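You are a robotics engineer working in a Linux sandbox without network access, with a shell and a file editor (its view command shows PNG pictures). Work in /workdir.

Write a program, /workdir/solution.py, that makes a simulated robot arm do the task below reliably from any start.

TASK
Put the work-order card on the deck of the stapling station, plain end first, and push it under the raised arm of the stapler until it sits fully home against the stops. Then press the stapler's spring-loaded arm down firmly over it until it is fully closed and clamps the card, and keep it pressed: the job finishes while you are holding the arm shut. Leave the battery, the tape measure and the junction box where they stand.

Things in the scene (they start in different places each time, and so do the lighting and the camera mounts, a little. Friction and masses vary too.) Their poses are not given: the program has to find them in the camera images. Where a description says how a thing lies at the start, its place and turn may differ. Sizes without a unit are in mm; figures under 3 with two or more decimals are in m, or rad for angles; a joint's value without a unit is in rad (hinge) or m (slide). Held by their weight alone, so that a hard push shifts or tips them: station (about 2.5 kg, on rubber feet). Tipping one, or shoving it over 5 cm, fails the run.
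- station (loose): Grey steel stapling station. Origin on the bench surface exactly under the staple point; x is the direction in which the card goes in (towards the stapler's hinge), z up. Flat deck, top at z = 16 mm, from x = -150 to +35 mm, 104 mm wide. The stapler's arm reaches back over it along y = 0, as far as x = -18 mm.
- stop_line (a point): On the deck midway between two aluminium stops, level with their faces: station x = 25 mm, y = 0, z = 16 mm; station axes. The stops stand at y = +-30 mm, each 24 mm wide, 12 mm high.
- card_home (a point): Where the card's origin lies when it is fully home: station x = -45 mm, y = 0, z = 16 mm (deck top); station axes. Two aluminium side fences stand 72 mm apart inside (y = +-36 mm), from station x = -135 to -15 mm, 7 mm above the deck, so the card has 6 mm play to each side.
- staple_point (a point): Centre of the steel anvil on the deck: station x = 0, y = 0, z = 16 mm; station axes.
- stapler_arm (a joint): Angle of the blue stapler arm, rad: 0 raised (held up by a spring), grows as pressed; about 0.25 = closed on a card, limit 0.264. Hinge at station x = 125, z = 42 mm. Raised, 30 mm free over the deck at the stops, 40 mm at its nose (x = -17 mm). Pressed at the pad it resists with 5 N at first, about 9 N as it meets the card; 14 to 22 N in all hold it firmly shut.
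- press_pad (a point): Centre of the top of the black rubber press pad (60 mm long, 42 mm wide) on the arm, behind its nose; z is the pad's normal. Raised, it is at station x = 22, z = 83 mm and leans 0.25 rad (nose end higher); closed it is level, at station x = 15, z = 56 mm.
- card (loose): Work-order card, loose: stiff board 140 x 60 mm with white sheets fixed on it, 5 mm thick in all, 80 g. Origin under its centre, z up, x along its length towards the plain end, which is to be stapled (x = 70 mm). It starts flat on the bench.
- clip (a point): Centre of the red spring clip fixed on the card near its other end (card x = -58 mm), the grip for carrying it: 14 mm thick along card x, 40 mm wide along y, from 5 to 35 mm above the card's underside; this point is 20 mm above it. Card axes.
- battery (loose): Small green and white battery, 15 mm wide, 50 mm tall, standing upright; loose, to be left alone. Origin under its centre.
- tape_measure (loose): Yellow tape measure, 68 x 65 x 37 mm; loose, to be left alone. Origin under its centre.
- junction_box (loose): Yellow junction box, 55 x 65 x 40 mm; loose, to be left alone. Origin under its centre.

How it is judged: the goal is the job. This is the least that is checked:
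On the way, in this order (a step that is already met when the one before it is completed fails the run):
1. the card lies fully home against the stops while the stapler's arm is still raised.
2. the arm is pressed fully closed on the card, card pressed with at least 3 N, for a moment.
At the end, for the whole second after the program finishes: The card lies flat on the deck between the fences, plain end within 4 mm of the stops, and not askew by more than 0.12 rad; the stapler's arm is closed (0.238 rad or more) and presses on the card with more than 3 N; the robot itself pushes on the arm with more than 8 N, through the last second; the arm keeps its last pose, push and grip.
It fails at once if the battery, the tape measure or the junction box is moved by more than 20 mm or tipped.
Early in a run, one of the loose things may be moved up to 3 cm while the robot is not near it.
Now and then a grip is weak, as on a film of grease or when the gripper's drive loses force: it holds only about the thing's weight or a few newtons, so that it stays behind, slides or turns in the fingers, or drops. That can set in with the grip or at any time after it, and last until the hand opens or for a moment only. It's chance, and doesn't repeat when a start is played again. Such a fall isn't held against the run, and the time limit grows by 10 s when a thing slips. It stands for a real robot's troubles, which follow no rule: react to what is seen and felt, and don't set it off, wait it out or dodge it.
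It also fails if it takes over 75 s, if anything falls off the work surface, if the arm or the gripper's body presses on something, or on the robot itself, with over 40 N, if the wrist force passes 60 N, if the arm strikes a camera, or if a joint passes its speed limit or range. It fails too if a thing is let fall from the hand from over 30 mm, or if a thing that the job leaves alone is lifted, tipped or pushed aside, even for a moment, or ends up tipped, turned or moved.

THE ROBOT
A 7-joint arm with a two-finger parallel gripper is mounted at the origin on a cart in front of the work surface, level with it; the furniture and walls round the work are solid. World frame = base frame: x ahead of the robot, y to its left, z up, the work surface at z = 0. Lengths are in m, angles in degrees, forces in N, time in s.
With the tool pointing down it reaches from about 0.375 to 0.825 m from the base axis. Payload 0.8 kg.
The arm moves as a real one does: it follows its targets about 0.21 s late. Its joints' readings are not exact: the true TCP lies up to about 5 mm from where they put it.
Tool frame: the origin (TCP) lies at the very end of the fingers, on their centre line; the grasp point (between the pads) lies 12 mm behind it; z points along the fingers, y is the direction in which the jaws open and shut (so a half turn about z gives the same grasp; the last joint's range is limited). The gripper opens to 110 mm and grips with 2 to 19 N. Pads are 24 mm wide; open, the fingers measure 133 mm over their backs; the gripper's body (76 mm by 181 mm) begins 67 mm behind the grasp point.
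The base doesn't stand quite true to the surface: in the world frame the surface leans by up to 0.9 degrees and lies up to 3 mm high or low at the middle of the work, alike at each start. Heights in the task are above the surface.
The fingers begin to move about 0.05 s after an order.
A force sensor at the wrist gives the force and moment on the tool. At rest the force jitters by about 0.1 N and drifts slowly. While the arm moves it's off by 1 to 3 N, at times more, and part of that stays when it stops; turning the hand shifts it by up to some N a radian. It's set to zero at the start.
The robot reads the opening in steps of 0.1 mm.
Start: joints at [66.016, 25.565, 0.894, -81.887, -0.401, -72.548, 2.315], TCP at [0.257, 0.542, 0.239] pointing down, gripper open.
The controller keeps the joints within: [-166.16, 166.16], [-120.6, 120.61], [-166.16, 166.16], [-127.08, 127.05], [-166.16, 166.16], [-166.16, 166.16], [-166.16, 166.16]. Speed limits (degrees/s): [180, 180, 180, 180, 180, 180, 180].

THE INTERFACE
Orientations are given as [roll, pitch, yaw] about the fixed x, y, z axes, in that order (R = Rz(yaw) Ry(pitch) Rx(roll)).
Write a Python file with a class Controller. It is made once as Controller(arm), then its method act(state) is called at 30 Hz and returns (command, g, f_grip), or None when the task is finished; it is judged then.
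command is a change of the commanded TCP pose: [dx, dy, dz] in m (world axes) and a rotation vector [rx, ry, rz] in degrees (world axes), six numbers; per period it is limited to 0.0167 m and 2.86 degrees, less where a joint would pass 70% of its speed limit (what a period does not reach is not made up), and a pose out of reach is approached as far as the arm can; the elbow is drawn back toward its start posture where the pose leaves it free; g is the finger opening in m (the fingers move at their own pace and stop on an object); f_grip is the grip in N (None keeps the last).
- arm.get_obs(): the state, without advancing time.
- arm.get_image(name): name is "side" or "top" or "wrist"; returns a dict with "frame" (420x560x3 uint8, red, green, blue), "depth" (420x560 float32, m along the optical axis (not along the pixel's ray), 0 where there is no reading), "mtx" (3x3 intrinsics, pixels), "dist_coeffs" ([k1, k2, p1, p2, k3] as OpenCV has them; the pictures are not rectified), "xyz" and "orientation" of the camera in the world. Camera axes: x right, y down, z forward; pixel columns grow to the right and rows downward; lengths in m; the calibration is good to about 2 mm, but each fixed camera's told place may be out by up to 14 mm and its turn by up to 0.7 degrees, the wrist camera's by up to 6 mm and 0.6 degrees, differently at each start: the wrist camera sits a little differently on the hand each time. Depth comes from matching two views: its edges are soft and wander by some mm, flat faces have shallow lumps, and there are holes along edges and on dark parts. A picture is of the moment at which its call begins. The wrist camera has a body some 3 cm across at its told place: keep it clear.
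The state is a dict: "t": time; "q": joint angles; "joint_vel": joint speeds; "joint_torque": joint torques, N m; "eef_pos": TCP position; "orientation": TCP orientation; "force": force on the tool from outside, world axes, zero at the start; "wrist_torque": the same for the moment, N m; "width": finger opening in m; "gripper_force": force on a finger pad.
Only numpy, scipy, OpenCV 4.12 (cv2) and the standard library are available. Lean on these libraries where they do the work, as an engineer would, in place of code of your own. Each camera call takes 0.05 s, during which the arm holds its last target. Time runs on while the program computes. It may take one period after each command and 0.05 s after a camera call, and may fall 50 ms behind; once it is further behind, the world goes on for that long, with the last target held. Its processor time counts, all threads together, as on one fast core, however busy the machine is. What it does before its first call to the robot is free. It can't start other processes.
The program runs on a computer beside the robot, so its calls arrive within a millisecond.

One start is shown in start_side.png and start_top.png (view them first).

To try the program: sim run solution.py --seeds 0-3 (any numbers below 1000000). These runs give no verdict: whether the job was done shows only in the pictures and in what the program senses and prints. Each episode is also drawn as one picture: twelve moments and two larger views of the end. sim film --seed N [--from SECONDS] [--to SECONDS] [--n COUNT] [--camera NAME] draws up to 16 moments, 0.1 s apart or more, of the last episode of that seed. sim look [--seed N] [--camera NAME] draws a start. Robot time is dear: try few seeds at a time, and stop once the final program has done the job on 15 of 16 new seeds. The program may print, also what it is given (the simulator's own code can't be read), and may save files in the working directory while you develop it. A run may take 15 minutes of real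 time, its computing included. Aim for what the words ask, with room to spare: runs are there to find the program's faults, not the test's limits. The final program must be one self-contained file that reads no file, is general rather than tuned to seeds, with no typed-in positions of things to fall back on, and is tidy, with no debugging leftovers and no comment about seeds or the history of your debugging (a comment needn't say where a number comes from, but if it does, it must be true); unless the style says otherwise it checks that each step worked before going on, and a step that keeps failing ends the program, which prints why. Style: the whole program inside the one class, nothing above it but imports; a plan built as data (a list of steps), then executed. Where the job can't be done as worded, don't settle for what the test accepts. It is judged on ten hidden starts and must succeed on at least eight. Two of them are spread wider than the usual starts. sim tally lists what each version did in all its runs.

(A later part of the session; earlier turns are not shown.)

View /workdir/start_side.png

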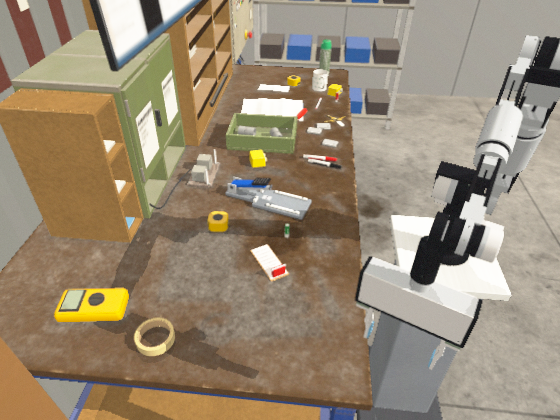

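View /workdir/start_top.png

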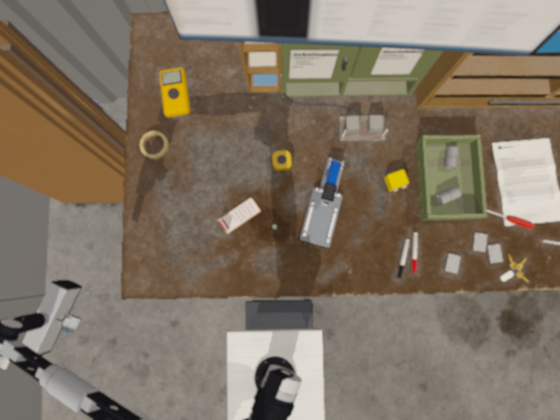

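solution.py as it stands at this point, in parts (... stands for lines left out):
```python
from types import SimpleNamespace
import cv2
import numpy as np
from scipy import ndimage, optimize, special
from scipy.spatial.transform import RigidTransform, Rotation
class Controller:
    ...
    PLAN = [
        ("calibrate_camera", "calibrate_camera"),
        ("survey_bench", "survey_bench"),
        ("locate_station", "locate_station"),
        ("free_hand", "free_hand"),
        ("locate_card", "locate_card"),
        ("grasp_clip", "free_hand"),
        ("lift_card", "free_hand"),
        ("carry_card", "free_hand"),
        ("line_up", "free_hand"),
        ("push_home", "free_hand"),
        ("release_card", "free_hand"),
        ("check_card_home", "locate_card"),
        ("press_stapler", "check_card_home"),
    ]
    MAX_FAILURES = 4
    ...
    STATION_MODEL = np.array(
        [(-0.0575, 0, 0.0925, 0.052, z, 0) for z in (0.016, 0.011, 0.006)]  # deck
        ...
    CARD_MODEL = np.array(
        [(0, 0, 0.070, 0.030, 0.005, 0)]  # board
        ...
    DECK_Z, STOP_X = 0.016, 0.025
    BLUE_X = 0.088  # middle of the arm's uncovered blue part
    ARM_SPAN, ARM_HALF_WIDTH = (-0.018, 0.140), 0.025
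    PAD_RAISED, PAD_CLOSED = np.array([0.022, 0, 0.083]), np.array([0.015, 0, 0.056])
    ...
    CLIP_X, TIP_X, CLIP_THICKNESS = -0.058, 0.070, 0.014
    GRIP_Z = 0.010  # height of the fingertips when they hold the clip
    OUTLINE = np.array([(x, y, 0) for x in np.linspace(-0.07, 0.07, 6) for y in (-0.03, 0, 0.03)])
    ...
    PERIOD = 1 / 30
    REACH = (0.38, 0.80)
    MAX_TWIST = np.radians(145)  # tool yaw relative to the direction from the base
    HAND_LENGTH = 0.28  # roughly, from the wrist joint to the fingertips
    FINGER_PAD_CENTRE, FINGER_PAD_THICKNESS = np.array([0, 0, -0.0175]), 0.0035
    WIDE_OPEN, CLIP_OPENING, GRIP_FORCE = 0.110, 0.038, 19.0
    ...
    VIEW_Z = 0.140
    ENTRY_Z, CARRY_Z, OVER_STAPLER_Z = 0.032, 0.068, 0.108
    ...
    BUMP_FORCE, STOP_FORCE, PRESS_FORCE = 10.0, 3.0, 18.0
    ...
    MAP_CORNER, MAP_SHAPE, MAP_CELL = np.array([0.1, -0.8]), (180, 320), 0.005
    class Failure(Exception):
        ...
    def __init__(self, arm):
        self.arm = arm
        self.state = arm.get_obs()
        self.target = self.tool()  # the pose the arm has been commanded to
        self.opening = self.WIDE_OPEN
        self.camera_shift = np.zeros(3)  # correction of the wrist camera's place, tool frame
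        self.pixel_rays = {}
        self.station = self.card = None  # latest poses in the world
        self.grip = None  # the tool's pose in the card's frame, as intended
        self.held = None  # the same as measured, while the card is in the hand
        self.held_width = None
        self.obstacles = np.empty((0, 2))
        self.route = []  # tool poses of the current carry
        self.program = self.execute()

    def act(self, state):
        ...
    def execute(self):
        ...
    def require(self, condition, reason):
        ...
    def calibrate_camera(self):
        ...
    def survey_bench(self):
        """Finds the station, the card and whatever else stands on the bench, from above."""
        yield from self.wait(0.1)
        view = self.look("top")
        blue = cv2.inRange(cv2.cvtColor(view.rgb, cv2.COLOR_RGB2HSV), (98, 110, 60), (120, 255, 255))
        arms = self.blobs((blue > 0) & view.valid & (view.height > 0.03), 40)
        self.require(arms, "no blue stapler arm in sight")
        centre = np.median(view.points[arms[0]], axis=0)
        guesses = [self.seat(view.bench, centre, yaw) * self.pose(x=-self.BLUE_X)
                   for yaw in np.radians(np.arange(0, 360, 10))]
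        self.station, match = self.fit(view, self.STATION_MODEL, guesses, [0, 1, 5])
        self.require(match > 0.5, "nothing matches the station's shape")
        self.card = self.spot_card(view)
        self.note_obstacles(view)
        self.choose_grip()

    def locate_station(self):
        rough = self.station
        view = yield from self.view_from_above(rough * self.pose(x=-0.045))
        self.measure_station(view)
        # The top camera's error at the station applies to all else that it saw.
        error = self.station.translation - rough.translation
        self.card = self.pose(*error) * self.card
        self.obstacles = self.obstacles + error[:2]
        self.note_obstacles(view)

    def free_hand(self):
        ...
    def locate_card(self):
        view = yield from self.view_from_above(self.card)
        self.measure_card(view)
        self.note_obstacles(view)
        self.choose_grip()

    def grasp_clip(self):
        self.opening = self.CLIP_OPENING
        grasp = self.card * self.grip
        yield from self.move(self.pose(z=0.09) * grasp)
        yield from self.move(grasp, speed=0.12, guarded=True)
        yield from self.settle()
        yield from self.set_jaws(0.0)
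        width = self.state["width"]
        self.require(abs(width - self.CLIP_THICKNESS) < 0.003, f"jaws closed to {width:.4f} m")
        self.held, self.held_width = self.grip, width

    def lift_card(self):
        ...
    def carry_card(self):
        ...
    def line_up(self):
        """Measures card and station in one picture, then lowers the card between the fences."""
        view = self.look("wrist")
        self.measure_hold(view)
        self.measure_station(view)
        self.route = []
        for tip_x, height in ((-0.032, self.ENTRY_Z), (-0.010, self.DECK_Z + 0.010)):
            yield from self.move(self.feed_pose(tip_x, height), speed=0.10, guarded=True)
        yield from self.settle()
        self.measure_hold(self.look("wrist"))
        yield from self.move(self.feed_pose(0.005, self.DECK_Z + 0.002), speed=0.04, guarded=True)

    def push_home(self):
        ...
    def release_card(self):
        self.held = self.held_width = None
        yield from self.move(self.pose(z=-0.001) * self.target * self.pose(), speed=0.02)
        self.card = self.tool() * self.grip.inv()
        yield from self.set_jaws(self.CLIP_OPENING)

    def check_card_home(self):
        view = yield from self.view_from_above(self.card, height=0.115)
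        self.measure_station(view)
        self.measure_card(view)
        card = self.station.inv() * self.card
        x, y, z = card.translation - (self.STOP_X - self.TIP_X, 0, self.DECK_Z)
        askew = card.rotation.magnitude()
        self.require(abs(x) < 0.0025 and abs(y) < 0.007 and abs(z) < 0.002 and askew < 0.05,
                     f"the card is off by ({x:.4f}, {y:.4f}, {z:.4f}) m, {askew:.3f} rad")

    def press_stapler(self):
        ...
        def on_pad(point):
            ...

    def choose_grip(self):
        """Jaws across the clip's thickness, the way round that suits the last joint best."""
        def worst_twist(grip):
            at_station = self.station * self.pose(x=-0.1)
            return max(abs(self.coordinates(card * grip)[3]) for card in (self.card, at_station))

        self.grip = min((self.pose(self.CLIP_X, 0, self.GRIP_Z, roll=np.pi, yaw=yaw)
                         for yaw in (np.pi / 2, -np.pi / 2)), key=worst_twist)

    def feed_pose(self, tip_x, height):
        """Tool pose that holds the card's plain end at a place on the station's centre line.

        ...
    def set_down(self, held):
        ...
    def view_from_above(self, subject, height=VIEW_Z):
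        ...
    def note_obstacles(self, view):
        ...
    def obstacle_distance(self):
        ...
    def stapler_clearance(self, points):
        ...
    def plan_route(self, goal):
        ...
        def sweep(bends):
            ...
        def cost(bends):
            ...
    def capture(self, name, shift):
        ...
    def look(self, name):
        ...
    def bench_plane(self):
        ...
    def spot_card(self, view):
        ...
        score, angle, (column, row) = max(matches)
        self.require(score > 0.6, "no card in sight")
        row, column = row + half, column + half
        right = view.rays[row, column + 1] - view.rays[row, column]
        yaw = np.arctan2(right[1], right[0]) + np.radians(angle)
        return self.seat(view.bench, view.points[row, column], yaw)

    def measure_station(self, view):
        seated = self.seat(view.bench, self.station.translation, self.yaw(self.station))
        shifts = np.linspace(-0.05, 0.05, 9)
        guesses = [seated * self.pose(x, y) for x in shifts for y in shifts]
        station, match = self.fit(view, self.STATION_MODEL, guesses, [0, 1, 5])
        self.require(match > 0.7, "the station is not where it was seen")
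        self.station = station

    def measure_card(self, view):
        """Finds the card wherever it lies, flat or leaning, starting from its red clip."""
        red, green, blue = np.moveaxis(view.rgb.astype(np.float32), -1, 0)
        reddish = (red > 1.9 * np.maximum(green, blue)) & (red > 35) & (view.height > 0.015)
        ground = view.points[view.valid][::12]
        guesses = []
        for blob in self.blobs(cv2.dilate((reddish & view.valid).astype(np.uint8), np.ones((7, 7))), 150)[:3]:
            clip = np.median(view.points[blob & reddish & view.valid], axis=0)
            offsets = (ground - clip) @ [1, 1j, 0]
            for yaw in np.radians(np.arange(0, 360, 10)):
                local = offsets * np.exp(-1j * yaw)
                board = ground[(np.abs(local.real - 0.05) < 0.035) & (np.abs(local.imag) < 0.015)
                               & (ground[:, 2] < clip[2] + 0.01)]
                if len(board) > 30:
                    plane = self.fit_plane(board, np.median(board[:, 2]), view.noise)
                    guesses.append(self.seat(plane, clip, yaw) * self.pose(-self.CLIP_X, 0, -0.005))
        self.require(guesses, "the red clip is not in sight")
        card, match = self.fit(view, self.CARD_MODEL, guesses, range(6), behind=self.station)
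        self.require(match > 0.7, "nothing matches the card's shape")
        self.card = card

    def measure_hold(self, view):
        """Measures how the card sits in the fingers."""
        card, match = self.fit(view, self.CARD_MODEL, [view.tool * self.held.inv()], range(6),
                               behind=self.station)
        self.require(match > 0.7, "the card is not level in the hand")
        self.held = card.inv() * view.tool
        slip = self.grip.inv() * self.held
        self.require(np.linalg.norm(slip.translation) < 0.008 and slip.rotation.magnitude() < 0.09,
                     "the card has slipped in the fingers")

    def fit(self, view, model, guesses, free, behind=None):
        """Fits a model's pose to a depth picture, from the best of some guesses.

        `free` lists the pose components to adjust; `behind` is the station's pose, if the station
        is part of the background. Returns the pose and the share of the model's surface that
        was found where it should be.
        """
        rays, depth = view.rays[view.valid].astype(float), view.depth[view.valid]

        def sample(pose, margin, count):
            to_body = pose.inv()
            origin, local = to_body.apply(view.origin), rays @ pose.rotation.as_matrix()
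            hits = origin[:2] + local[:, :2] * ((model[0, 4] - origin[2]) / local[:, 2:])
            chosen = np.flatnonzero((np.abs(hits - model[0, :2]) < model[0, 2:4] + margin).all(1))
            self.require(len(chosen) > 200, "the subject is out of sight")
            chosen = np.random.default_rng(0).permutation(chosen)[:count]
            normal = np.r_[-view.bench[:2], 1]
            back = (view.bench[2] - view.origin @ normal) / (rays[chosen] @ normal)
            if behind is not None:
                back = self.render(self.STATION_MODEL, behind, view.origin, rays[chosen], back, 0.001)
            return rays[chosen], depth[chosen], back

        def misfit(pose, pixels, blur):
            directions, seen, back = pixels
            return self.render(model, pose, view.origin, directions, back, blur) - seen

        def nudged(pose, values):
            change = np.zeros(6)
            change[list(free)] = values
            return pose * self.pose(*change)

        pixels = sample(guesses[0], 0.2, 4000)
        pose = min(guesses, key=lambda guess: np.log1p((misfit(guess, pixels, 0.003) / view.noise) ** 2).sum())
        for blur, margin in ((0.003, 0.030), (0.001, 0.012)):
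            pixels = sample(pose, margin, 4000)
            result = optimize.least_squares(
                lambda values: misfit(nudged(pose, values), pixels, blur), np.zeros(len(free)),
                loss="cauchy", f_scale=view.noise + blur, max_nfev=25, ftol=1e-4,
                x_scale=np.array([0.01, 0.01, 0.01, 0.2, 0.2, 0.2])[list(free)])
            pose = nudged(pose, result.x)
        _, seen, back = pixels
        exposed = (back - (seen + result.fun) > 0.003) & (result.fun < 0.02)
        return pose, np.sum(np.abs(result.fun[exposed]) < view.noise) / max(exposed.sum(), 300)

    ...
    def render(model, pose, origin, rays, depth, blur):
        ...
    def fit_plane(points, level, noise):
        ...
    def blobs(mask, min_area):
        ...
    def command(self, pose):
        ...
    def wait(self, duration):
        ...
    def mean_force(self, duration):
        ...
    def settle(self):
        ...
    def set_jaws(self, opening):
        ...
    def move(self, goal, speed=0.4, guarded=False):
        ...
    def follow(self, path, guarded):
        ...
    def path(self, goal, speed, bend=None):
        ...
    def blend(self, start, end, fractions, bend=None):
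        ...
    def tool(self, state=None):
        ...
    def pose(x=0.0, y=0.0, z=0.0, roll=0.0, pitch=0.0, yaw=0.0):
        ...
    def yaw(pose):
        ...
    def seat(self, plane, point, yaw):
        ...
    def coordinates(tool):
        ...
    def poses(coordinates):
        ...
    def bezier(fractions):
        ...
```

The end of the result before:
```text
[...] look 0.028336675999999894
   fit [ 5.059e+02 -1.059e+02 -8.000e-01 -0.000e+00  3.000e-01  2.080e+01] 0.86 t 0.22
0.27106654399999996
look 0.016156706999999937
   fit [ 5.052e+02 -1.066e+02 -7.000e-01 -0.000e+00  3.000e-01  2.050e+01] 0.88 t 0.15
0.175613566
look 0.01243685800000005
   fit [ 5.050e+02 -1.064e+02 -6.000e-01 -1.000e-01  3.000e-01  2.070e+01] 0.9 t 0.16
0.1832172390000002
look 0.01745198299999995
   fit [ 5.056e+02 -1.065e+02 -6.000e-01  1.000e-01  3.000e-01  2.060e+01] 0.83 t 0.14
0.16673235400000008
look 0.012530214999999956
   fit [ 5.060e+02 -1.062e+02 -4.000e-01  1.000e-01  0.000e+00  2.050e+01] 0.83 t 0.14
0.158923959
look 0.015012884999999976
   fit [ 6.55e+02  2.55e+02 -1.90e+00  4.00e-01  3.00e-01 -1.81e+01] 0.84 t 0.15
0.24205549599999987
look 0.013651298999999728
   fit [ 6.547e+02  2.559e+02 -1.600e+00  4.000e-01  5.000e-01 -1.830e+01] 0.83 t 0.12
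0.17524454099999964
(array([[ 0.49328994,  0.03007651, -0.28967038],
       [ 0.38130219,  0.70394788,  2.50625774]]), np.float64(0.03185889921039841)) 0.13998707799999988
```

```bash
cd /workdir; cat > mkdev.sh <<'E'
#!/bin/bash
# dev.py = solution + logging subclass (+ optional fault injection file)
cat solution.py devtail.py $1 > dev.py
E
chmod +x mkdev.sh; cat > devtail.py <<'E'


import pickle
Base = Controller
def show(T): return ' '.join(f'{v:.1f}' for v in np.r_[T.translation*1000,T.rotation.as_euler('xyz',degrees=True)])
class Controller(Base):
    def __init__(s, arm):
        s.log=[]; s.ims=[]; s.step=''; s.routes=[]
        class A:
            get_obs=arm.get_obs
            def get_image(_,n):
                st=arm.get_obs(); im=arm.get_image(n); s.ims.append((s.step,n,st,im)); return im
        a=A(); a.get_obs=arm.get_obs
        super().__init__(a)
        for name,_ in s.PLAN:
            def wrap(f=getattr(s,name),name=name):
                s.step=name; t=s.state['t']
                yield from f()
                msg=''
                if name in('locate_station',): msg=show(s.station)
                if name in('locate_card',): msg=show(s.card)
                if name=='line_up': msg='st '+show(s.station)
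                if name=='check_card_home': msg=show(s.station.inv()*s.card)
                if name=='push_home': msg=show(s.station.inv()*s.tool()*s.held.inv())
                if name=='press_stapler': msg=show(s.station.inv()*s.tool())+str(s.state['force'].round(1))
                if msg: print(f"{s.state['t']:.1f} {name} {msg}")
            setattr(s,name,wrap)
    def measure_hold(s,v):
        try: super().measure_hold(v)
        finally: print('  hold',show(s.grip*s.held.inv()),'m',round(s.m,2),'w',s.state['width'])
    def fit(s,*a,**k):
        r=super().fit(*a,**k); s.m=r[1]
        if s.m<0.78: print('  low match',s.step,round(s.m,2))
        return r
    def act(s,st):
        r=super().act(st)
        s.log.append((s.step,st,s.target.as_matrix(),s.opening))
        if r is None:
            s.step='end'; s.arm.get_image('wrist')
            tag=f"{s.log[0][1]['q'].sum():.5f}"
            print('log',tag)
            pickle.dump(dict(log=s.log,ims=s.ims,obs=s.obstacles,station=s.station.as_matrix()),open(f'/workdir/data/run_{tag}.pkl','wb'))
        return r
E
./mkdev.sh; sim run dev.py --seeds 1
```

```text
seed 1: stopped at 32.91 s: the program stopped with an error, or used up its computing time (32.91 s, 2.19 s of it while the program computed)
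  peaks (forces smoothed over 0.04 s; joint_speed as a share of its limit): {'wrist_N': 12.2, 'joint_speed': 0.45}
  printed:
    Traceback (most recent call last):
      File "/workdir/dev.py", line 716, in act
        r=super().act(st)
      File "/workdir/dev.py", line 90, in act
        return next(self.program, None)
      File "/workdir/dev.py", line 99, in execute
        yield from getattr(self, name)()
      File "/workdir/dev.py", line 698, in wrap
        yield from f()
      File "/workdir/dev.py", line 165, in free_hand
        held, self.held, self.held_width = self.held or self.grip, None, None
                                           ^^^^^^^^^^^^^^^^^^^^^^
      File "scipy/spatial/transform/_rigid_transform.pyx", line 1360, in scipy.spatial.transform._rigid_transform.RigidTransform.__len__
    TypeError: Single transform has no len().
    4.5 locate_station 505.2 -106.3 -1.0 -0.0 0.3 20.7
    6.7 locate_card 645.8 236.9 -1.8 0.0 0.6 -18.3
      hold 0.0 -1.3 1.0 0.1 -0.5 -0.4 m 0.8 w 0.013872
      hold -0.4 -1.1 1.1 0.1 -0.4 0.2 m 0.81 w 0.013872
      hold 0.8 -0.7 1.0 0.3 -0.5 0.1 m 0.94 w 0.013872
    23.7 line_up st 504.8 -106.7 0.2 0.0 0.1 20.5
    26.6 push_home -44.6 0.2 18.0 -0.0 0.2 -0.1
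      low match check_card_home 0.51
    28.8 s: check_card_home failed: the station is not where it was seen
    30.1 locate_card 462.5 -120.7 15.8 0.2 0.4 20.0
    32.9 s: lift_card failed: the hand bumped into something
seed 1 drawn, picture: /workdir/pics/film_4_1.png
1 run
```

View /workdir/pics/film_4_1.png

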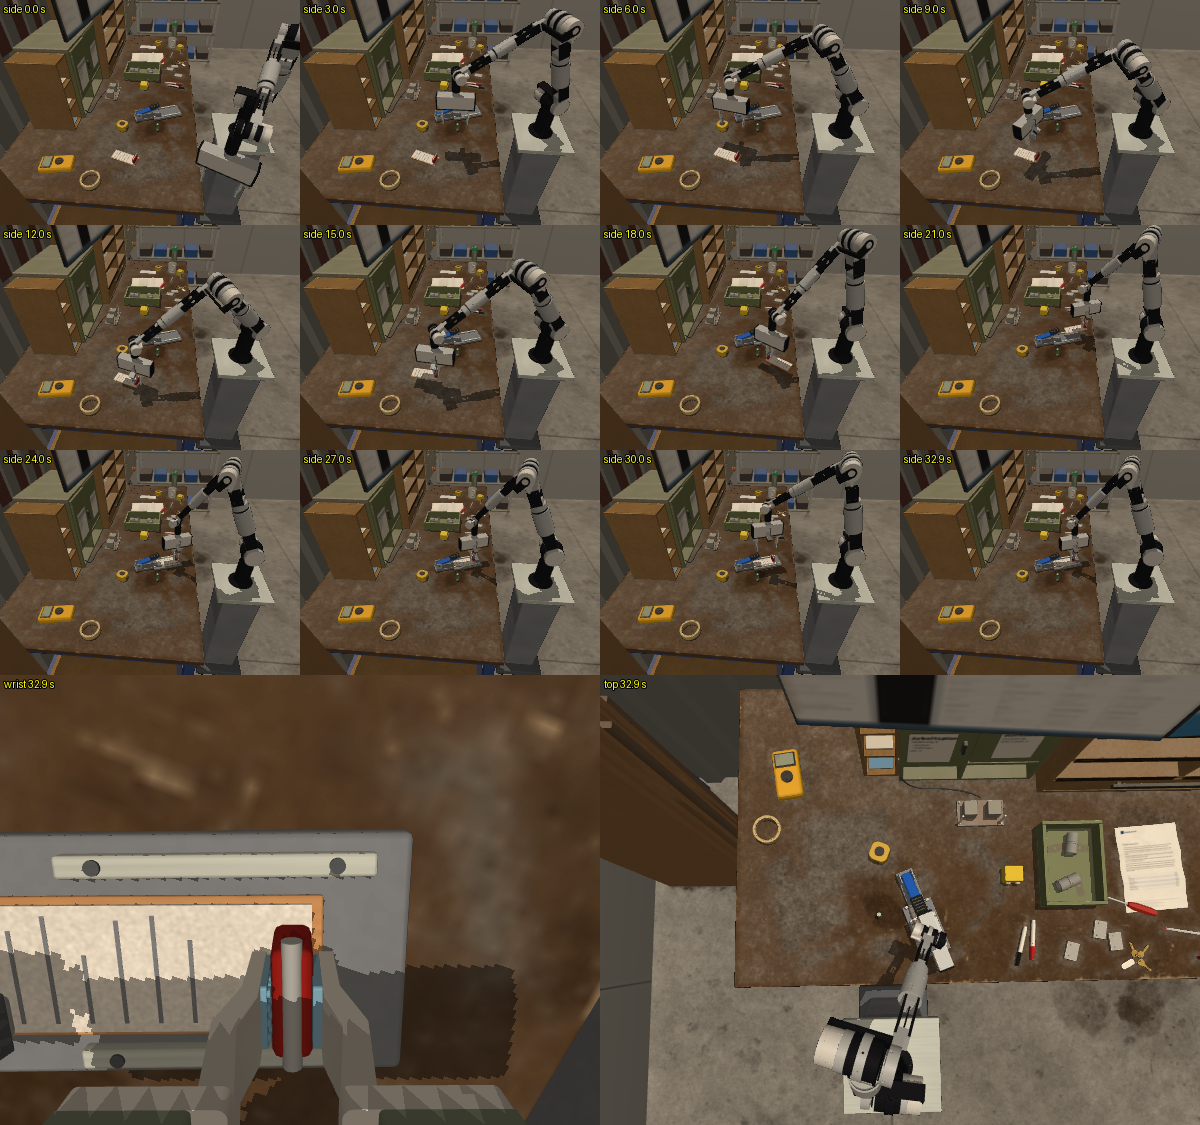

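```bash
cd /workdir; python3 - <<'E'
s=open('solution.py').read()
def rep(a,b,n=1):
    global s
    assert s.count(a)>=1,a
    s=s.replace(a,b)
rep("""        held, self.held, self.held_width = self.held or self.grip, None, None
""","""        held, self.held_width = self.held, None
""")
rep("""        self.opening = self.CLIP_OPENING
        grasp = self.card * self.grip
""","""        self.opening, self.held = self.CLIP_OPENING, self.grip
        grasp = self.card * self.grip
""")
rep("self.held, self.held_width = self.grip, width","self.held_width = width")
rep("self.held = self.held_width = None","self.held_width = None")
rep("""        self.grip = min((self.pose(""","""        if self.grip is None or worst_twist(self.grip) > self.MAX_TWIST:
            self.grip = min((self.pose(""")
rep("""                         for yaw in (np.pi / 2""","""                             for yaw in (np.pi / 2""")
rep("""    def measure_station(self, view):""","""    def measure_station(self, view, with_card=False):""")
rep("""        station, match = self.fit(view, self.STATION_MODEL, guesses, [0, 1, 5])
        self.require(match > 0.7""","""        scene = [(self.CARD_MODEL, self.card)] if with_card else []
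        station, match = self.fit(view, self.STATION_MODEL, guesses, [0, 1, 5], scene)
        self.require(match > 0.6""")
rep("""        self.measure_station(view)
        self.measure_card(view)
""","""        self.measure_card(view)
        self.measure_station(view, with_card=True)
""")
rep("guesses, range(6), behind=self.station)","guesses, range(6),\n                               [(self.STATION_MODEL, self.station)])")
rep("                               behind=self.station)","                               [(self.STATION_MODEL, self.station)])")
rep("free, behind=None):","free, scene=()):")
rep("""            if behind is not None:
                back = self.render(self.STATION_MODEL, behind, view.origin""","""            for other, place in scene:
                back = self.render(other, place, view.origin""")
open('solution.py','w').write(s)
d=open('devtail.py').read()
d=d.replace("        r=super().act(st)\n","        try: r=super().act(st)\n        except Exception:\n            import traceback; traceback.print_exc(); r=None\n")
open('devtail.py','w').write(d)
E
./mkdev.sh; sim run dev.py --seeds 2-3
```

```text
seed 2: ran (33.08 s, 2.07 s of it while the program computed)
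  peaks (forces smoothed over 0.04 s; joint_speed as a share of its limit): {'wrist_N': 20.36, 'joint_speed': 0.45}
  printed:
    3.8 locate_station 600.6 151.4 -0.2 0.2 -0.1 -19.1
    6.0 locate_card 511.4 -291.4 -1.2 -0.0 -0.1 -68.8
      hold 0.6 0.2 0.3 0.1 -0.4 0.0 m 0.79 w 0.013872
      hold 1.0 0.3 0.3 0.2 -0.4 0.3 m 0.82 w 0.013872
      hold 1.1 -0.2 0.1 0.3 -0.4 0.3 m 0.93 w 0.013872
    18.7 line_up st 598.5 150.9 0.7 0.3 0.0 -19.6
    21.7 push_home -44.7 0.9 17.8 0.0 0.2 0.1
      low match check_card_home 0.72
    23.9 check_card_home -45.6 -0.9 16.2 0.0 0.2 -1.2
    31.7 press_stapler 14.7 0.2 54.3 -179.9 -0.2 89.9[-10.1   1.3  17.9]
    31.7 s: done, the stapler is held shut on the card.
    log -60.03852
seed 3: ran (36.96 s, 2.14 s of it while the program computed)
  peaks (forces smoothed over 0.04 s; joint_speed as a share of its limit): {'wrist_N': 24.7, 'joint_speed': 0.55}
  printed:
    4.9 locate_station 458.3 -169.9 0.9 -0.2 0.5 3.6
    7.1 locate_card 571.7 181.9 0.8 0.1 0.9 -27.2
      hold 0.8 0.7 -1.9 0.6 -0.3 0.3 m 0.81 w 0.013872
      hold -0.7 0.9 -1.9 1.0 -0.2 -0.1 m 0.81 w 0.013872
      hold 0.6 0.3 -2.0 0.4 -0.2 0.5 m 0.93 w 0.013872
    21.3 line_up st 458.6 -170.5 0.9 -0.2 0.4 3.5
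    24.2 push_home -45.5 0.3 17.7 0.2 0.2 -0.1
      low match check_card_home 0.72
    26.4 check_card_home -45.8 -1.7 16.2 0.1 0.2 -0.8
    35.6 press_stapler 14.9 0.3 53.7 -179.9 -0.1 90.0[-5.6  3.4 17.9]
    35.6 s: done, the stapler is held shut on the card.
    log -60.03986
seed 2 drawn, picture: /workdir/pics/film_6_2.png
seed 3 drawn, picture: /workdir/pics/film_6_3.png
2 run
```

```bash
cd /workdir; cat > tr.py <<'E'
import sys,pickle,numpy as np
d=pickle.load(open(f'data/run_{sys.argv[1]}.pkl','rb')); S=np.linalg.inv(d['station']); k=int(sys.argv[3]) if len(sys.argv)>3 else 3
lo,hi=(float(sys.argv[4]),float(sys.argv[5])) if len(sys.argv)>4 else (0,999)
np.set_printoptions(suppress=True)
for step,st,T,g in d['log'][::k]:
    if (step in sys.argv[2].split(',') or sys.argv[2]=='all') and lo<st['t']<hi:
        print(f"{st['t']:.2f} {step[:6]}",((S@T)[:3,3]*1000).round(1),((S@np.r_[st['eef_pos'],1])[:3]*1000).round(1),(S[:3,:3]@st['force']).round(1),round(st['width']*1000,1),round(st['gripper_force'],1))
E
python3 tr.py -60.03986 push_home,release_card 3; python3 tr.py -60.03986 press_stapler 5;  python3 tr.py -60.03852 push_home,release_card 4 20.3 30; python3 tr.py -60.03852 press_stapler 6 25.5 40
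```

View /workdir/pics/film_6_2.png

```text
21.38 push_h [-122.8   -0.2   30.2] [-126.6    0.8   31.9] [-0.5 -0.2 -1.5] 13.9 19.0
21.48 push_h [-122.    -0.2   30.2] [-124.5    0.7   31.2] [-0.3  0.5 -1.2] 13.9 19.0
21.57 push_h [-121.2   -0.2   30.1] [-123.3    0.4   31. ] [-0.7  0.4 -1.4] 13.9 19.0
21.68 push_h [-120.4   -0.3   30.1] [-122.2    0.1   31. ] [-0.8  0.2 -1.2] 13.9 19.0
21.77 push_h [-119.6   -0.3   30.1] [-121.1   -0.2   30.9] [-0.4  0.3 -1.3] 13.9 19.0
21.88 push_h [-118.8   -0.3   30.1] [-120.4   -0.3   30.9] [-0.1  0.3 -1.3] 13.9 19.0
21.98 push_h [-118.    -0.4   30.1] [-119.7   -0.4   30.9] [-0.4  0.3 -1.3] 13.9 19.0
22.07 push_h [-117.2   -0.4   30.1] [-119.    -0.5   30.9] [-0.5  0.2 -1.6] 13.9 19.0
22.18 push_h [-116.4   -0.4   30.1] [-118.4   -0.7   30.8] [-0.4  0.1 -1.3] 13.9 19.0
22.27 push_h [-115.6   -0.4   30.1] [-117.6   -0.8   30.8] [-0.6  0.1 -1.4] 13.9 19.0
22.38 push_h [-114.8   -0.4   30. ] [-117.    -1.    30.8] [-0.5  0.6 -1.3] 13.9 19.0
22.48 push_h [-114.    -0.4   30. ] [-116.1   -1.    30.8] [-0.8  0.4 -1.2] 13.9 19.0
22.57 push_h [-113.2   -0.5   30. ] [-115.1   -0.7   30.8] [-0.5  0.1 -1.3] 13.9 19.0
22.68 push_h [-112.4   -0.5   30. ] [-114.2   -0.5   30.8] [-0.9 -0.3 -1.3] 13.9 19.0
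22.77 push_h [-111.6   -0.5   30. ] [-113.3   -0.3   30.8] [-0.3  0.3 -1.5] 13.9 19.0
22.88 push_h [-110.8   -0.5   30. ] [-112.5   -0.3   30.7] [-0.3  0.3 -1.6] 13.9 19.0
22.98 push_h [-110.    -0.5   30. ] [-111.6   -0.2   30.7] [-0.2  0.4 -1.1] 13.9 19.0
23.07 push_h [-109.2   -0.5   29.9] [-110.8   -0.2   30.7] [-0.2  0.5 -1.6] 13.9 19.0
23.18 push_h [-108.4   -0.5   29.9] [-110.    -0.2   30.7] [-0.6  0.1 -1.5] 13.9 19.0
23.27 push_h [-107.5   -0.5   29.9] [-109.2   -0.2   30.7] [-0.1  0.3 -1.5] 13.9 19.0
23.38 push_h [-106.7   -0.5   29.9] [-108.4   -0.2   30.7] [ 0.1 -0.1 -1.3] 13.9 19.0
23.48 push_h [-105.9   -0.5   29.9] [-107.6   -0.2   30.6] [-0.2  0.4 -1.6] 13.9 19.0
23.57 push_h [-105.1   -0.5   29.9] [-106.8   -0.2   30.6] [-0.3  0.2 -1.8] 13.9 19.0
23.68 push_h [-104.3   -0.5   29.9] [-105.9   -0.2   30.6] [-0.5  0.4 -1.4] 13.9 19.0
23.77 push_h [-103.5   -0.5   29.8] [-105.1   -0.3   30.6] [-0.5  0.3 -1.2] 13.9 19.0
23.88 push_h [-102.7   -0.5   29.8] [-104.3   -0.2   30.6] [-0.7  0.4 -1.2] 13.9 19.0
23.98 push_h [-101.9   -0.5   29.8] [-104.    -0.1   30.5] [-1.8  0.1 -0.9] 13.9 19.0
24.07 push_h [-101.1   -0.5   29.8] [-104.    -0.1   30.3] [-2.8  0.2 -0.8] 13.9 19.0
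24.18 releas [-100.5   -0.5   29.8] [-103.9    0.    30.1] [-4.4  0.1 -0.2] 13.9 19.0
24.27 releas [-100.5   -0.5   29.4] [-103.8    0.1   29.9] [-6.5  0.2  0.2] 13.9 19.0
24.38 releas [-100.5   -0.5   29. ] [-103.7    0.    29.8] [-6.2  0.1 -0. ] 13.9 19.0
24.48 releas [-100.5   -0.5   28.8] [-103.7    0.    29.5] [-6.7  0.1  0.6] 13.9 19.0
24.57 releas [-100.5   -0.5   28.8] [-103.5    0.1   29.2] [-4.2 -0.2 -0.6] 14.4 1.8
24.68 releas [-100.5   -0.5   28.8] [-99.3  -0.5  30. ] [ 0.5 -0.2 -0.1] 24.9 0.0
24.77 releas [-100.5   -0.5   28.8] [-98.1  -0.5  30.3] [-0.6 -0.  -0.3] 35.8 0.0
24.88 releas [-100.5   -0.5   28.8] [-98.1  -0.5  30.3] [-0.6  0.4 -0.5] 37.7 0.0
24.98 releas [-100.5   -0.5   28.8] [-98.1  -0.5  30.3] [-0.4  0.2 -0.5] 37.9 0.0
26.88 press_ [-36.1 -22.9 113.7] [-45.8 -25.6 115.4] [-0.5  0.3 -0.4] 103.1 0.0
27.04 press_ [-14.  -15.3 111.5] [-39.7 -24.4 115. ] [-0.6 -0.2 -0.4] 80.5 0.0
27.21 press_ [  8.8  -6.  109.3] [-22.5 -19.6 113.2] [-1.   0.2 -0.9] 56.8 0.0
27.38 press_ [ 21.6  -0.2 108. ] [ -0.  -10.3 110.9] [-0.4  0.4  0.2] 33.2 0.0
27.54 press_ [ 22.   -0.  103.6] [ 16.2  -2.7 109.2] [-0.1  0.3 -1.6] 9.5 0.0
27.71 press_ [22.  -0.  93.7] [ 21.2   0.1 106.3] [-0.4 -0.6 -0.1] 0.4 0.0
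27.88 press_ [22.  0. 91.] [ 25.9   0.7 100.2] [ 0.1 -0.1 -0.6] 0.4 0.0
28.04 press_ [22.  0. 91.] [24.5  0.7 94.3] [-0.8  0.5 -0.4] 0.4 0.0
28.21 press_ [22.  0. 91.] [23.1  0.4 92.5] [-0.5 -0.1 -0.3] 0.4 0.0
28.38 press_ [22.  0. 91.] [22.5  0.2 91.8] [-0.4  0.1 -0.2] 0.4 0.0
28.54 press_ [22.  -0.  90.2] [22.2  0.2 91.2] [ 0.   0.1 -0.5] 0.4 0.0
28.71 press_ [22.  -0.  84.7] [22.2  0.2 90.6] [-0.4  0.5 -0.3] 0.4 0.0
28.88 press_ [22.  -0.  82.9] [22.6  0.2 88.3] [-0.1  0.4 -0.4] 0.4 0.0
29.04 press_ [21.5 -0.  81.4] [22.2  0.3 84.8] [-0.4  0.1  0. ] 0.4 0.0
29.21 press_ [20.8 -0.  78.8] [22.   0.2 83. ] [-0.9  0.3 -0.4] 0.4 0.0
29.38 press_ [19.8 -0.  75.3] [21.7  0.1 81.6] [-2.1  1.3  6. ] 0.4 2.6
29.54 press_ [18.6 -0.  71.4] [20.7  0.2 78.6] [-2.4  1.3  6.1] 0.4 2.9
29.71 press_ [17.5 -0.  67.4] [19.4  0.2 74.9] [-2.1  1.5  6.7] 0.4 3.1
29.88 press_ [16.4 -0.  63.9] [18.3  0.2 71. ] [-2.4  1.6  7.2] 0.4 3.4
30.04 press_ [15.6 -0.  61. ] [17.3  0.2 67.4] [-2.   1.9  7.6] 0.4 3.6
30.21 press_ [15.1 -0.  59.3] [16.7  0.3 64.4] [-2.4  1.5  7.6] 0.4 3.8
30.38 press_ [15.   0.  58.7] [16.2  0.3 62.3] [-1.9  1.6  7.3] 0.4 3.9
30.54 press_ [15.  -0.  58.1] [16.   0.3 61.3] [-1.9  1.5  7.4] 0.4 4.0
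30.71 press_ [15.  -0.  57.4] [15.9  0.3 60.6] [-2.2  1.7  8. ] 0.4 4.0
30.88 press_ [15.  -0.  56.8] [15.7  0.3 59.9] [-2.4  1.9  8.1] 0.4 4.1
31.04 press_ [15.  -0.  56.1] [15.7  0.3 59.2] [-2.5  1.9  8.4] 0.4 4.1
31.21 press_ [15.  -0.  55.5] [15.6  0.3 58.6] [-2.7  2.1  8.3] 0.4 4.2
31.38 press_ [15.  -0.  54.9] [15.4  0.3 57.9] [-2.8  2.1  8.4] 0.4 4.2
31.54 press_ [15.  -0.  54.3] [15.3  0.3 57.3] [-2.9  2.2  8.3] 0.4 4.3
31.71 press_ [15.  -0.  53.6] [15.2  0.3 56.7] [-3.4  1.9  8.6] 0.4 4.3
31.88 press_ [15. -0. 53.] [15.1  0.4 56. ] [-3.2  2.2  8.6] 0.4 4.4
32.04 press_ [15.  -0.  52.4] [15.1  0.3 55.4] [-3.6  2.   8.8] 0.4 4.5
32.21 press_ [15.  -0.  51.9] [15.   0.4 54.8] [-3.7  2.2  9. ] 0.4 4.6
32.38 press_ [15.  -0.  51.3] [14.9  0.3 54.3] [-4.4  2.2  9.4] 0.4 4.8
32.54 press_ [15.  -0.  50.8] [14.9  0.3 53.8] [-4.7  2.6 11.2] 0.4 5.9
32.71 press_ [15.  -0.  50.4] [14.9  0.3 53.7] [-5.5  3.2 13.1] 0.4 6.8
32.88 press_ [15.  -0.  50.3] [14.9  0.3 53.7] [-6.5  3.9 16.3] 0.4 8.2
33.04 press_ [15.  -0.  50.2] [14.9  0.3 53.7] [-7.1  4.1 17.5] 0.4 8.8
33.21 press_ [15.  -0.  50.3] [14.9  0.3 53.7] [-7.4  4.4 19.5] 0.4 9.8
33.38 press_ [15.  -0.  50.4] [14.9  0.3 53.6] [-7.9  4.8 20.4] 0.4 10.3
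33.54 press_ [15.  -0.  50.7] [14.9  0.3 53.6] [-8.3  5.1 21.4] 0.4 10.8
33.71 press_ [15.  -0.  50.9] [14.9  0.3 53.6] [-8.8  5.7 22.2] 0.4 11.2
33.88 press_ [15.  -0.  51.2] [14.9  0.3 53.6] [-8.9  5.2 22.4] 0.4 11.4
34.04 press_ [15.  -0.  51.6] [15.   0.3 53.6] [-8.2  5.  22.5] 0.4 11.4
34.21 press_ [15.  -0.  51.9] [14.9  0.3 53.6] [-7.3  5.  22.5] 0.4 11.4
34.38 press_ [15.  -0.  52.2] [14.9  0.3 53.6] [-7.4  4.6 22.5] 0.4 11.3
34.54 press_ [15.  -0.  52.5] [14.9  0.3 53.6] [-6.5  4.5 22.3] 0.4 11.3
34.71 press_ [15.  -0.  52.8] [14.9  0.3 53.6] [-6.   4.3 22.1] 0.4 11.2
34.88 press_ [15.  -0.  52.9] [14.9  0.3 53.7] [-5.7  3.8 19.3] 0.4 9.9
35.04 press_ [15. -0. 53.] [14.9  0.3 53.7] [-5.4  3.7 18.3] 0.4 9.4
35.21 press_ [15. -0. 53.] [14.9  0.3 53.7] [-5.2  3.3 17.8] 0.4 9.2
35.38 press_ [15.  -0.  53.1] [14.9  0.3 53.7] [-5.2  3.3 17.8] 0.4 9.1
35.54 press_ [15.  -0.  53.1] [14.9  0.3 53.7] [-5.4  3.4 17.6] 0.4 9.0
20.33 push_h [-112.2    0.3   29.2] [-113.7    0.3   30. ] [ 0.1 -0.2 -0.9] 13.9 18.9
20.47 push_h [-111.2    0.3   29.2] [-112.8    0.5   30. ] [-0.1  0.2 -1.2] 13.9 18.9
20.60 push_h [-110.1    0.3   29.2] [-111.8    0.6   30. ] [ 0.   0.1 -1.1] 13.9 18.9
20.73 push_h [-109.     0.3   29.2] [-110.9    0.8   29.9] [-0.2 -0.2 -1.3] 13.9 18.9
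20.87 push_h [-107.9    0.2   29.1] [-110.     0.9   29.9] [ 0.1 -0.6 -1. ] 13.9 18.9
21.00 push_h [-106.9    0.2   29.1] [-109.1    1.1   29.9] [ 0.   0.2 -0.8] 13.9 18.9
21.13 push_h [-105.8    0.2   29.1] [-108.2    1.4   29.9] [-0.2 -0.  -0.9] 13.9 18.9
21.27 push_h [-104.7    0.2   29.1] [-107.3    1.6   29.9] [-0.2 -0.  -0.9] 13.9 18.9
21.40 push_h [-103.6    0.1   29.1] [-106.     1.4   29.9] [ 0.1 -0.  -1.2] 13.9 18.9
21.53 push_h [-102.5    0.1   29. ] [-105.2    1.    29.7] [-1.5  0.2 -0.2] 13.9 18.9
21.67 releas [-101.7    0.1   29. ] [-105.1    0.8   29.4] [-4.1 -0.3  1.3] 13.9 19.0
21.80 releas [-101.7    0.1   28.5] [-105.     0.8   29. ] [-5.8 -0.7  1.3] 13.9 19.0
21.93 releas [-101.7    0.1   28.1] [-104.8    0.7   28.7] [-4.7 -0.1 -0.7] 13.9 19.0
22.07 releas [-101.7    0.1   28. ] [-104.7    0.4   28.1] [-2.9 -0.6 -0.1] 14.4 1.7
22.20 releas [-101.7    0.1   28. ] [-100.1    0.4   29.5] [-0.1  0.1  0.4] 29.4 0.0
22.33 releas [-101.7    0.1   28. ] [-99.7   0.2  29.6] [0.1 0.2 0.1] 37.4 0.0
22.47 releas [-101.7    0.1   28. ] [-99.8   0.2  29.6] [ 0.2  0.1 -0.2] 37.9 0.0
25.67 press_ [22.  0. 91.] [23.  1. 93.] [ 0.2 -0.   0.2] 0.4 0.0
25.87 press_ [22.  0. 91.] [22.5  0.6 92.2] [0.5 0.1 0. ] 0.4 0.0
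26.07 press_ [22.  -0.  88.2] [22.3  0.4 91.9] [0.4 0.1 0.3] 0.4 0.0
26.27 press_ [22. -0. 83.] [22.3  0.4 89.3] [-0.4 -0.4 -0.3] 0.4 0.0
26.47 press_ [21.7  0.  81.8] [22.   0.2 84.6] [ 0.  -0.1 -0.1] 0.4 0.0
26.67 press_ [20.8  0.  78.8] [21.9  0.4 83. ] [-0.  -0.7  1.9] 0.4 0.9
26.87 press_ [19.5  0.  74.6] [21.6  0.4 81.7] [-2.5 -1.1  6.3] 0.4 2.7
27.07 press_ [18.1  0.  69.8] [20.3  0.3 77.7] [-3.9  0.2  6.9] 0.4 3.1
27.27 press_ [16.8  0.  65.2] [18.8  0.2 73.1] [-4.9  0.8  7.7] 0.4 3.5
27.47 press_ [15.7  0.  61.5] [17.5  0.2 68.7] [-4.6  0.1  8.3] 0.4 3.7
27.67 press_ [15.1  0.  59.3] [16.6  0.2 65. ] [-4.2  0.5  8.7] 0.4 4.0
27.87 press_ [15.   0.  58.6] [16.   0.2 62.7] [-4.3  0.5  8.7] 0.4 4.1
28.07 press_ [15.   0.  57.9] [15.8  0.3 61.7] [-4.4  0.5  8.9] 0.4 4.2
28.27 press_ [15.   0.  57.1] [15.7  0.2 60.8] [-4.9  0.8  8.9] 0.4 4.3
28.47 press_ [15.   0.  56.4] [15.6  0.2 60.1] [-4.8  0.4  8.8] 0.4 4.3
28.67 press_ [15.   0.  55.7] [15.4  0.2 59.3] [-4.7  0.6  9.1] 0.4 4.4
28.87 press_ [15.  0. 55.] [15.3  0.2 58.6] [-4.3  0.3  9.3] 0.4 4.4
29.07 press_ [15.   0.  54.3] [15.1  0.2 57.8] [-4.9  0.1  9.4] 0.4 4.5
29.27 press_ [15.   0.  53.6] [15.   0.2 57.1] [-5.2 -0.3  9.6] 0.4 4.6
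29.47 press_ [15.   0.  52.9] [14.9  0.2 56.4] [-5.1 -0.5  9.7] 0.4 4.6
29.67 press_ [15.   0.  52.2] [14.8  0.2 55.7] [-5.7 -0.2  9.6] 0.4 4.7
29.87 press_ [15.   0.  51.6] [14.7  0.2 55. ] [-6.  -0.7  9.8] 0.4 4.8
30.07 press_ [15.   0.  50.9] [14.7  0.2 54.4] [-6.2 -0.5 11. ] 0.4 5.5
30.27 press_ [15.   0.  50.4] [14.7  0.2 54.4] [-7.6 -1.2 12.1] 0.4 5.9
30.47 press_ [15.   0.  50.1] [14.7  0.3 54.4] [-8.3 -1.6 14.5] 0.4 7.1
30.67 press_ [15.   0.  49.9] [14.6  0.3 54.3] [-8.9 -1.7 16.2] 0.4 7.9
30.87 press_ [15.   0.  49.7] [14.7  0.3 54.3] [-9.2 -2.  16.3] 0.4 8.0
31.07 press_ [15.   0.  49.6] [14.7  0.3 54.3] [-9.5 -2.1 16.3] 0.4 8.1
31.27 press_ [15.   0.  49.5] [14.7  0.3 54.3] [-9.3 -1.9 17.8] 0.4 8.7
31.47 press_ [15.   0.  49.5] [14.7  0.2 54.3] [-9.5 -1.7 17.8] 0.4 8.8
31.67 press_ [15.   0.  49.5] [14.7  0.2 54.3] [-9.6 -2.1 17.9] 0.4 8.8
```

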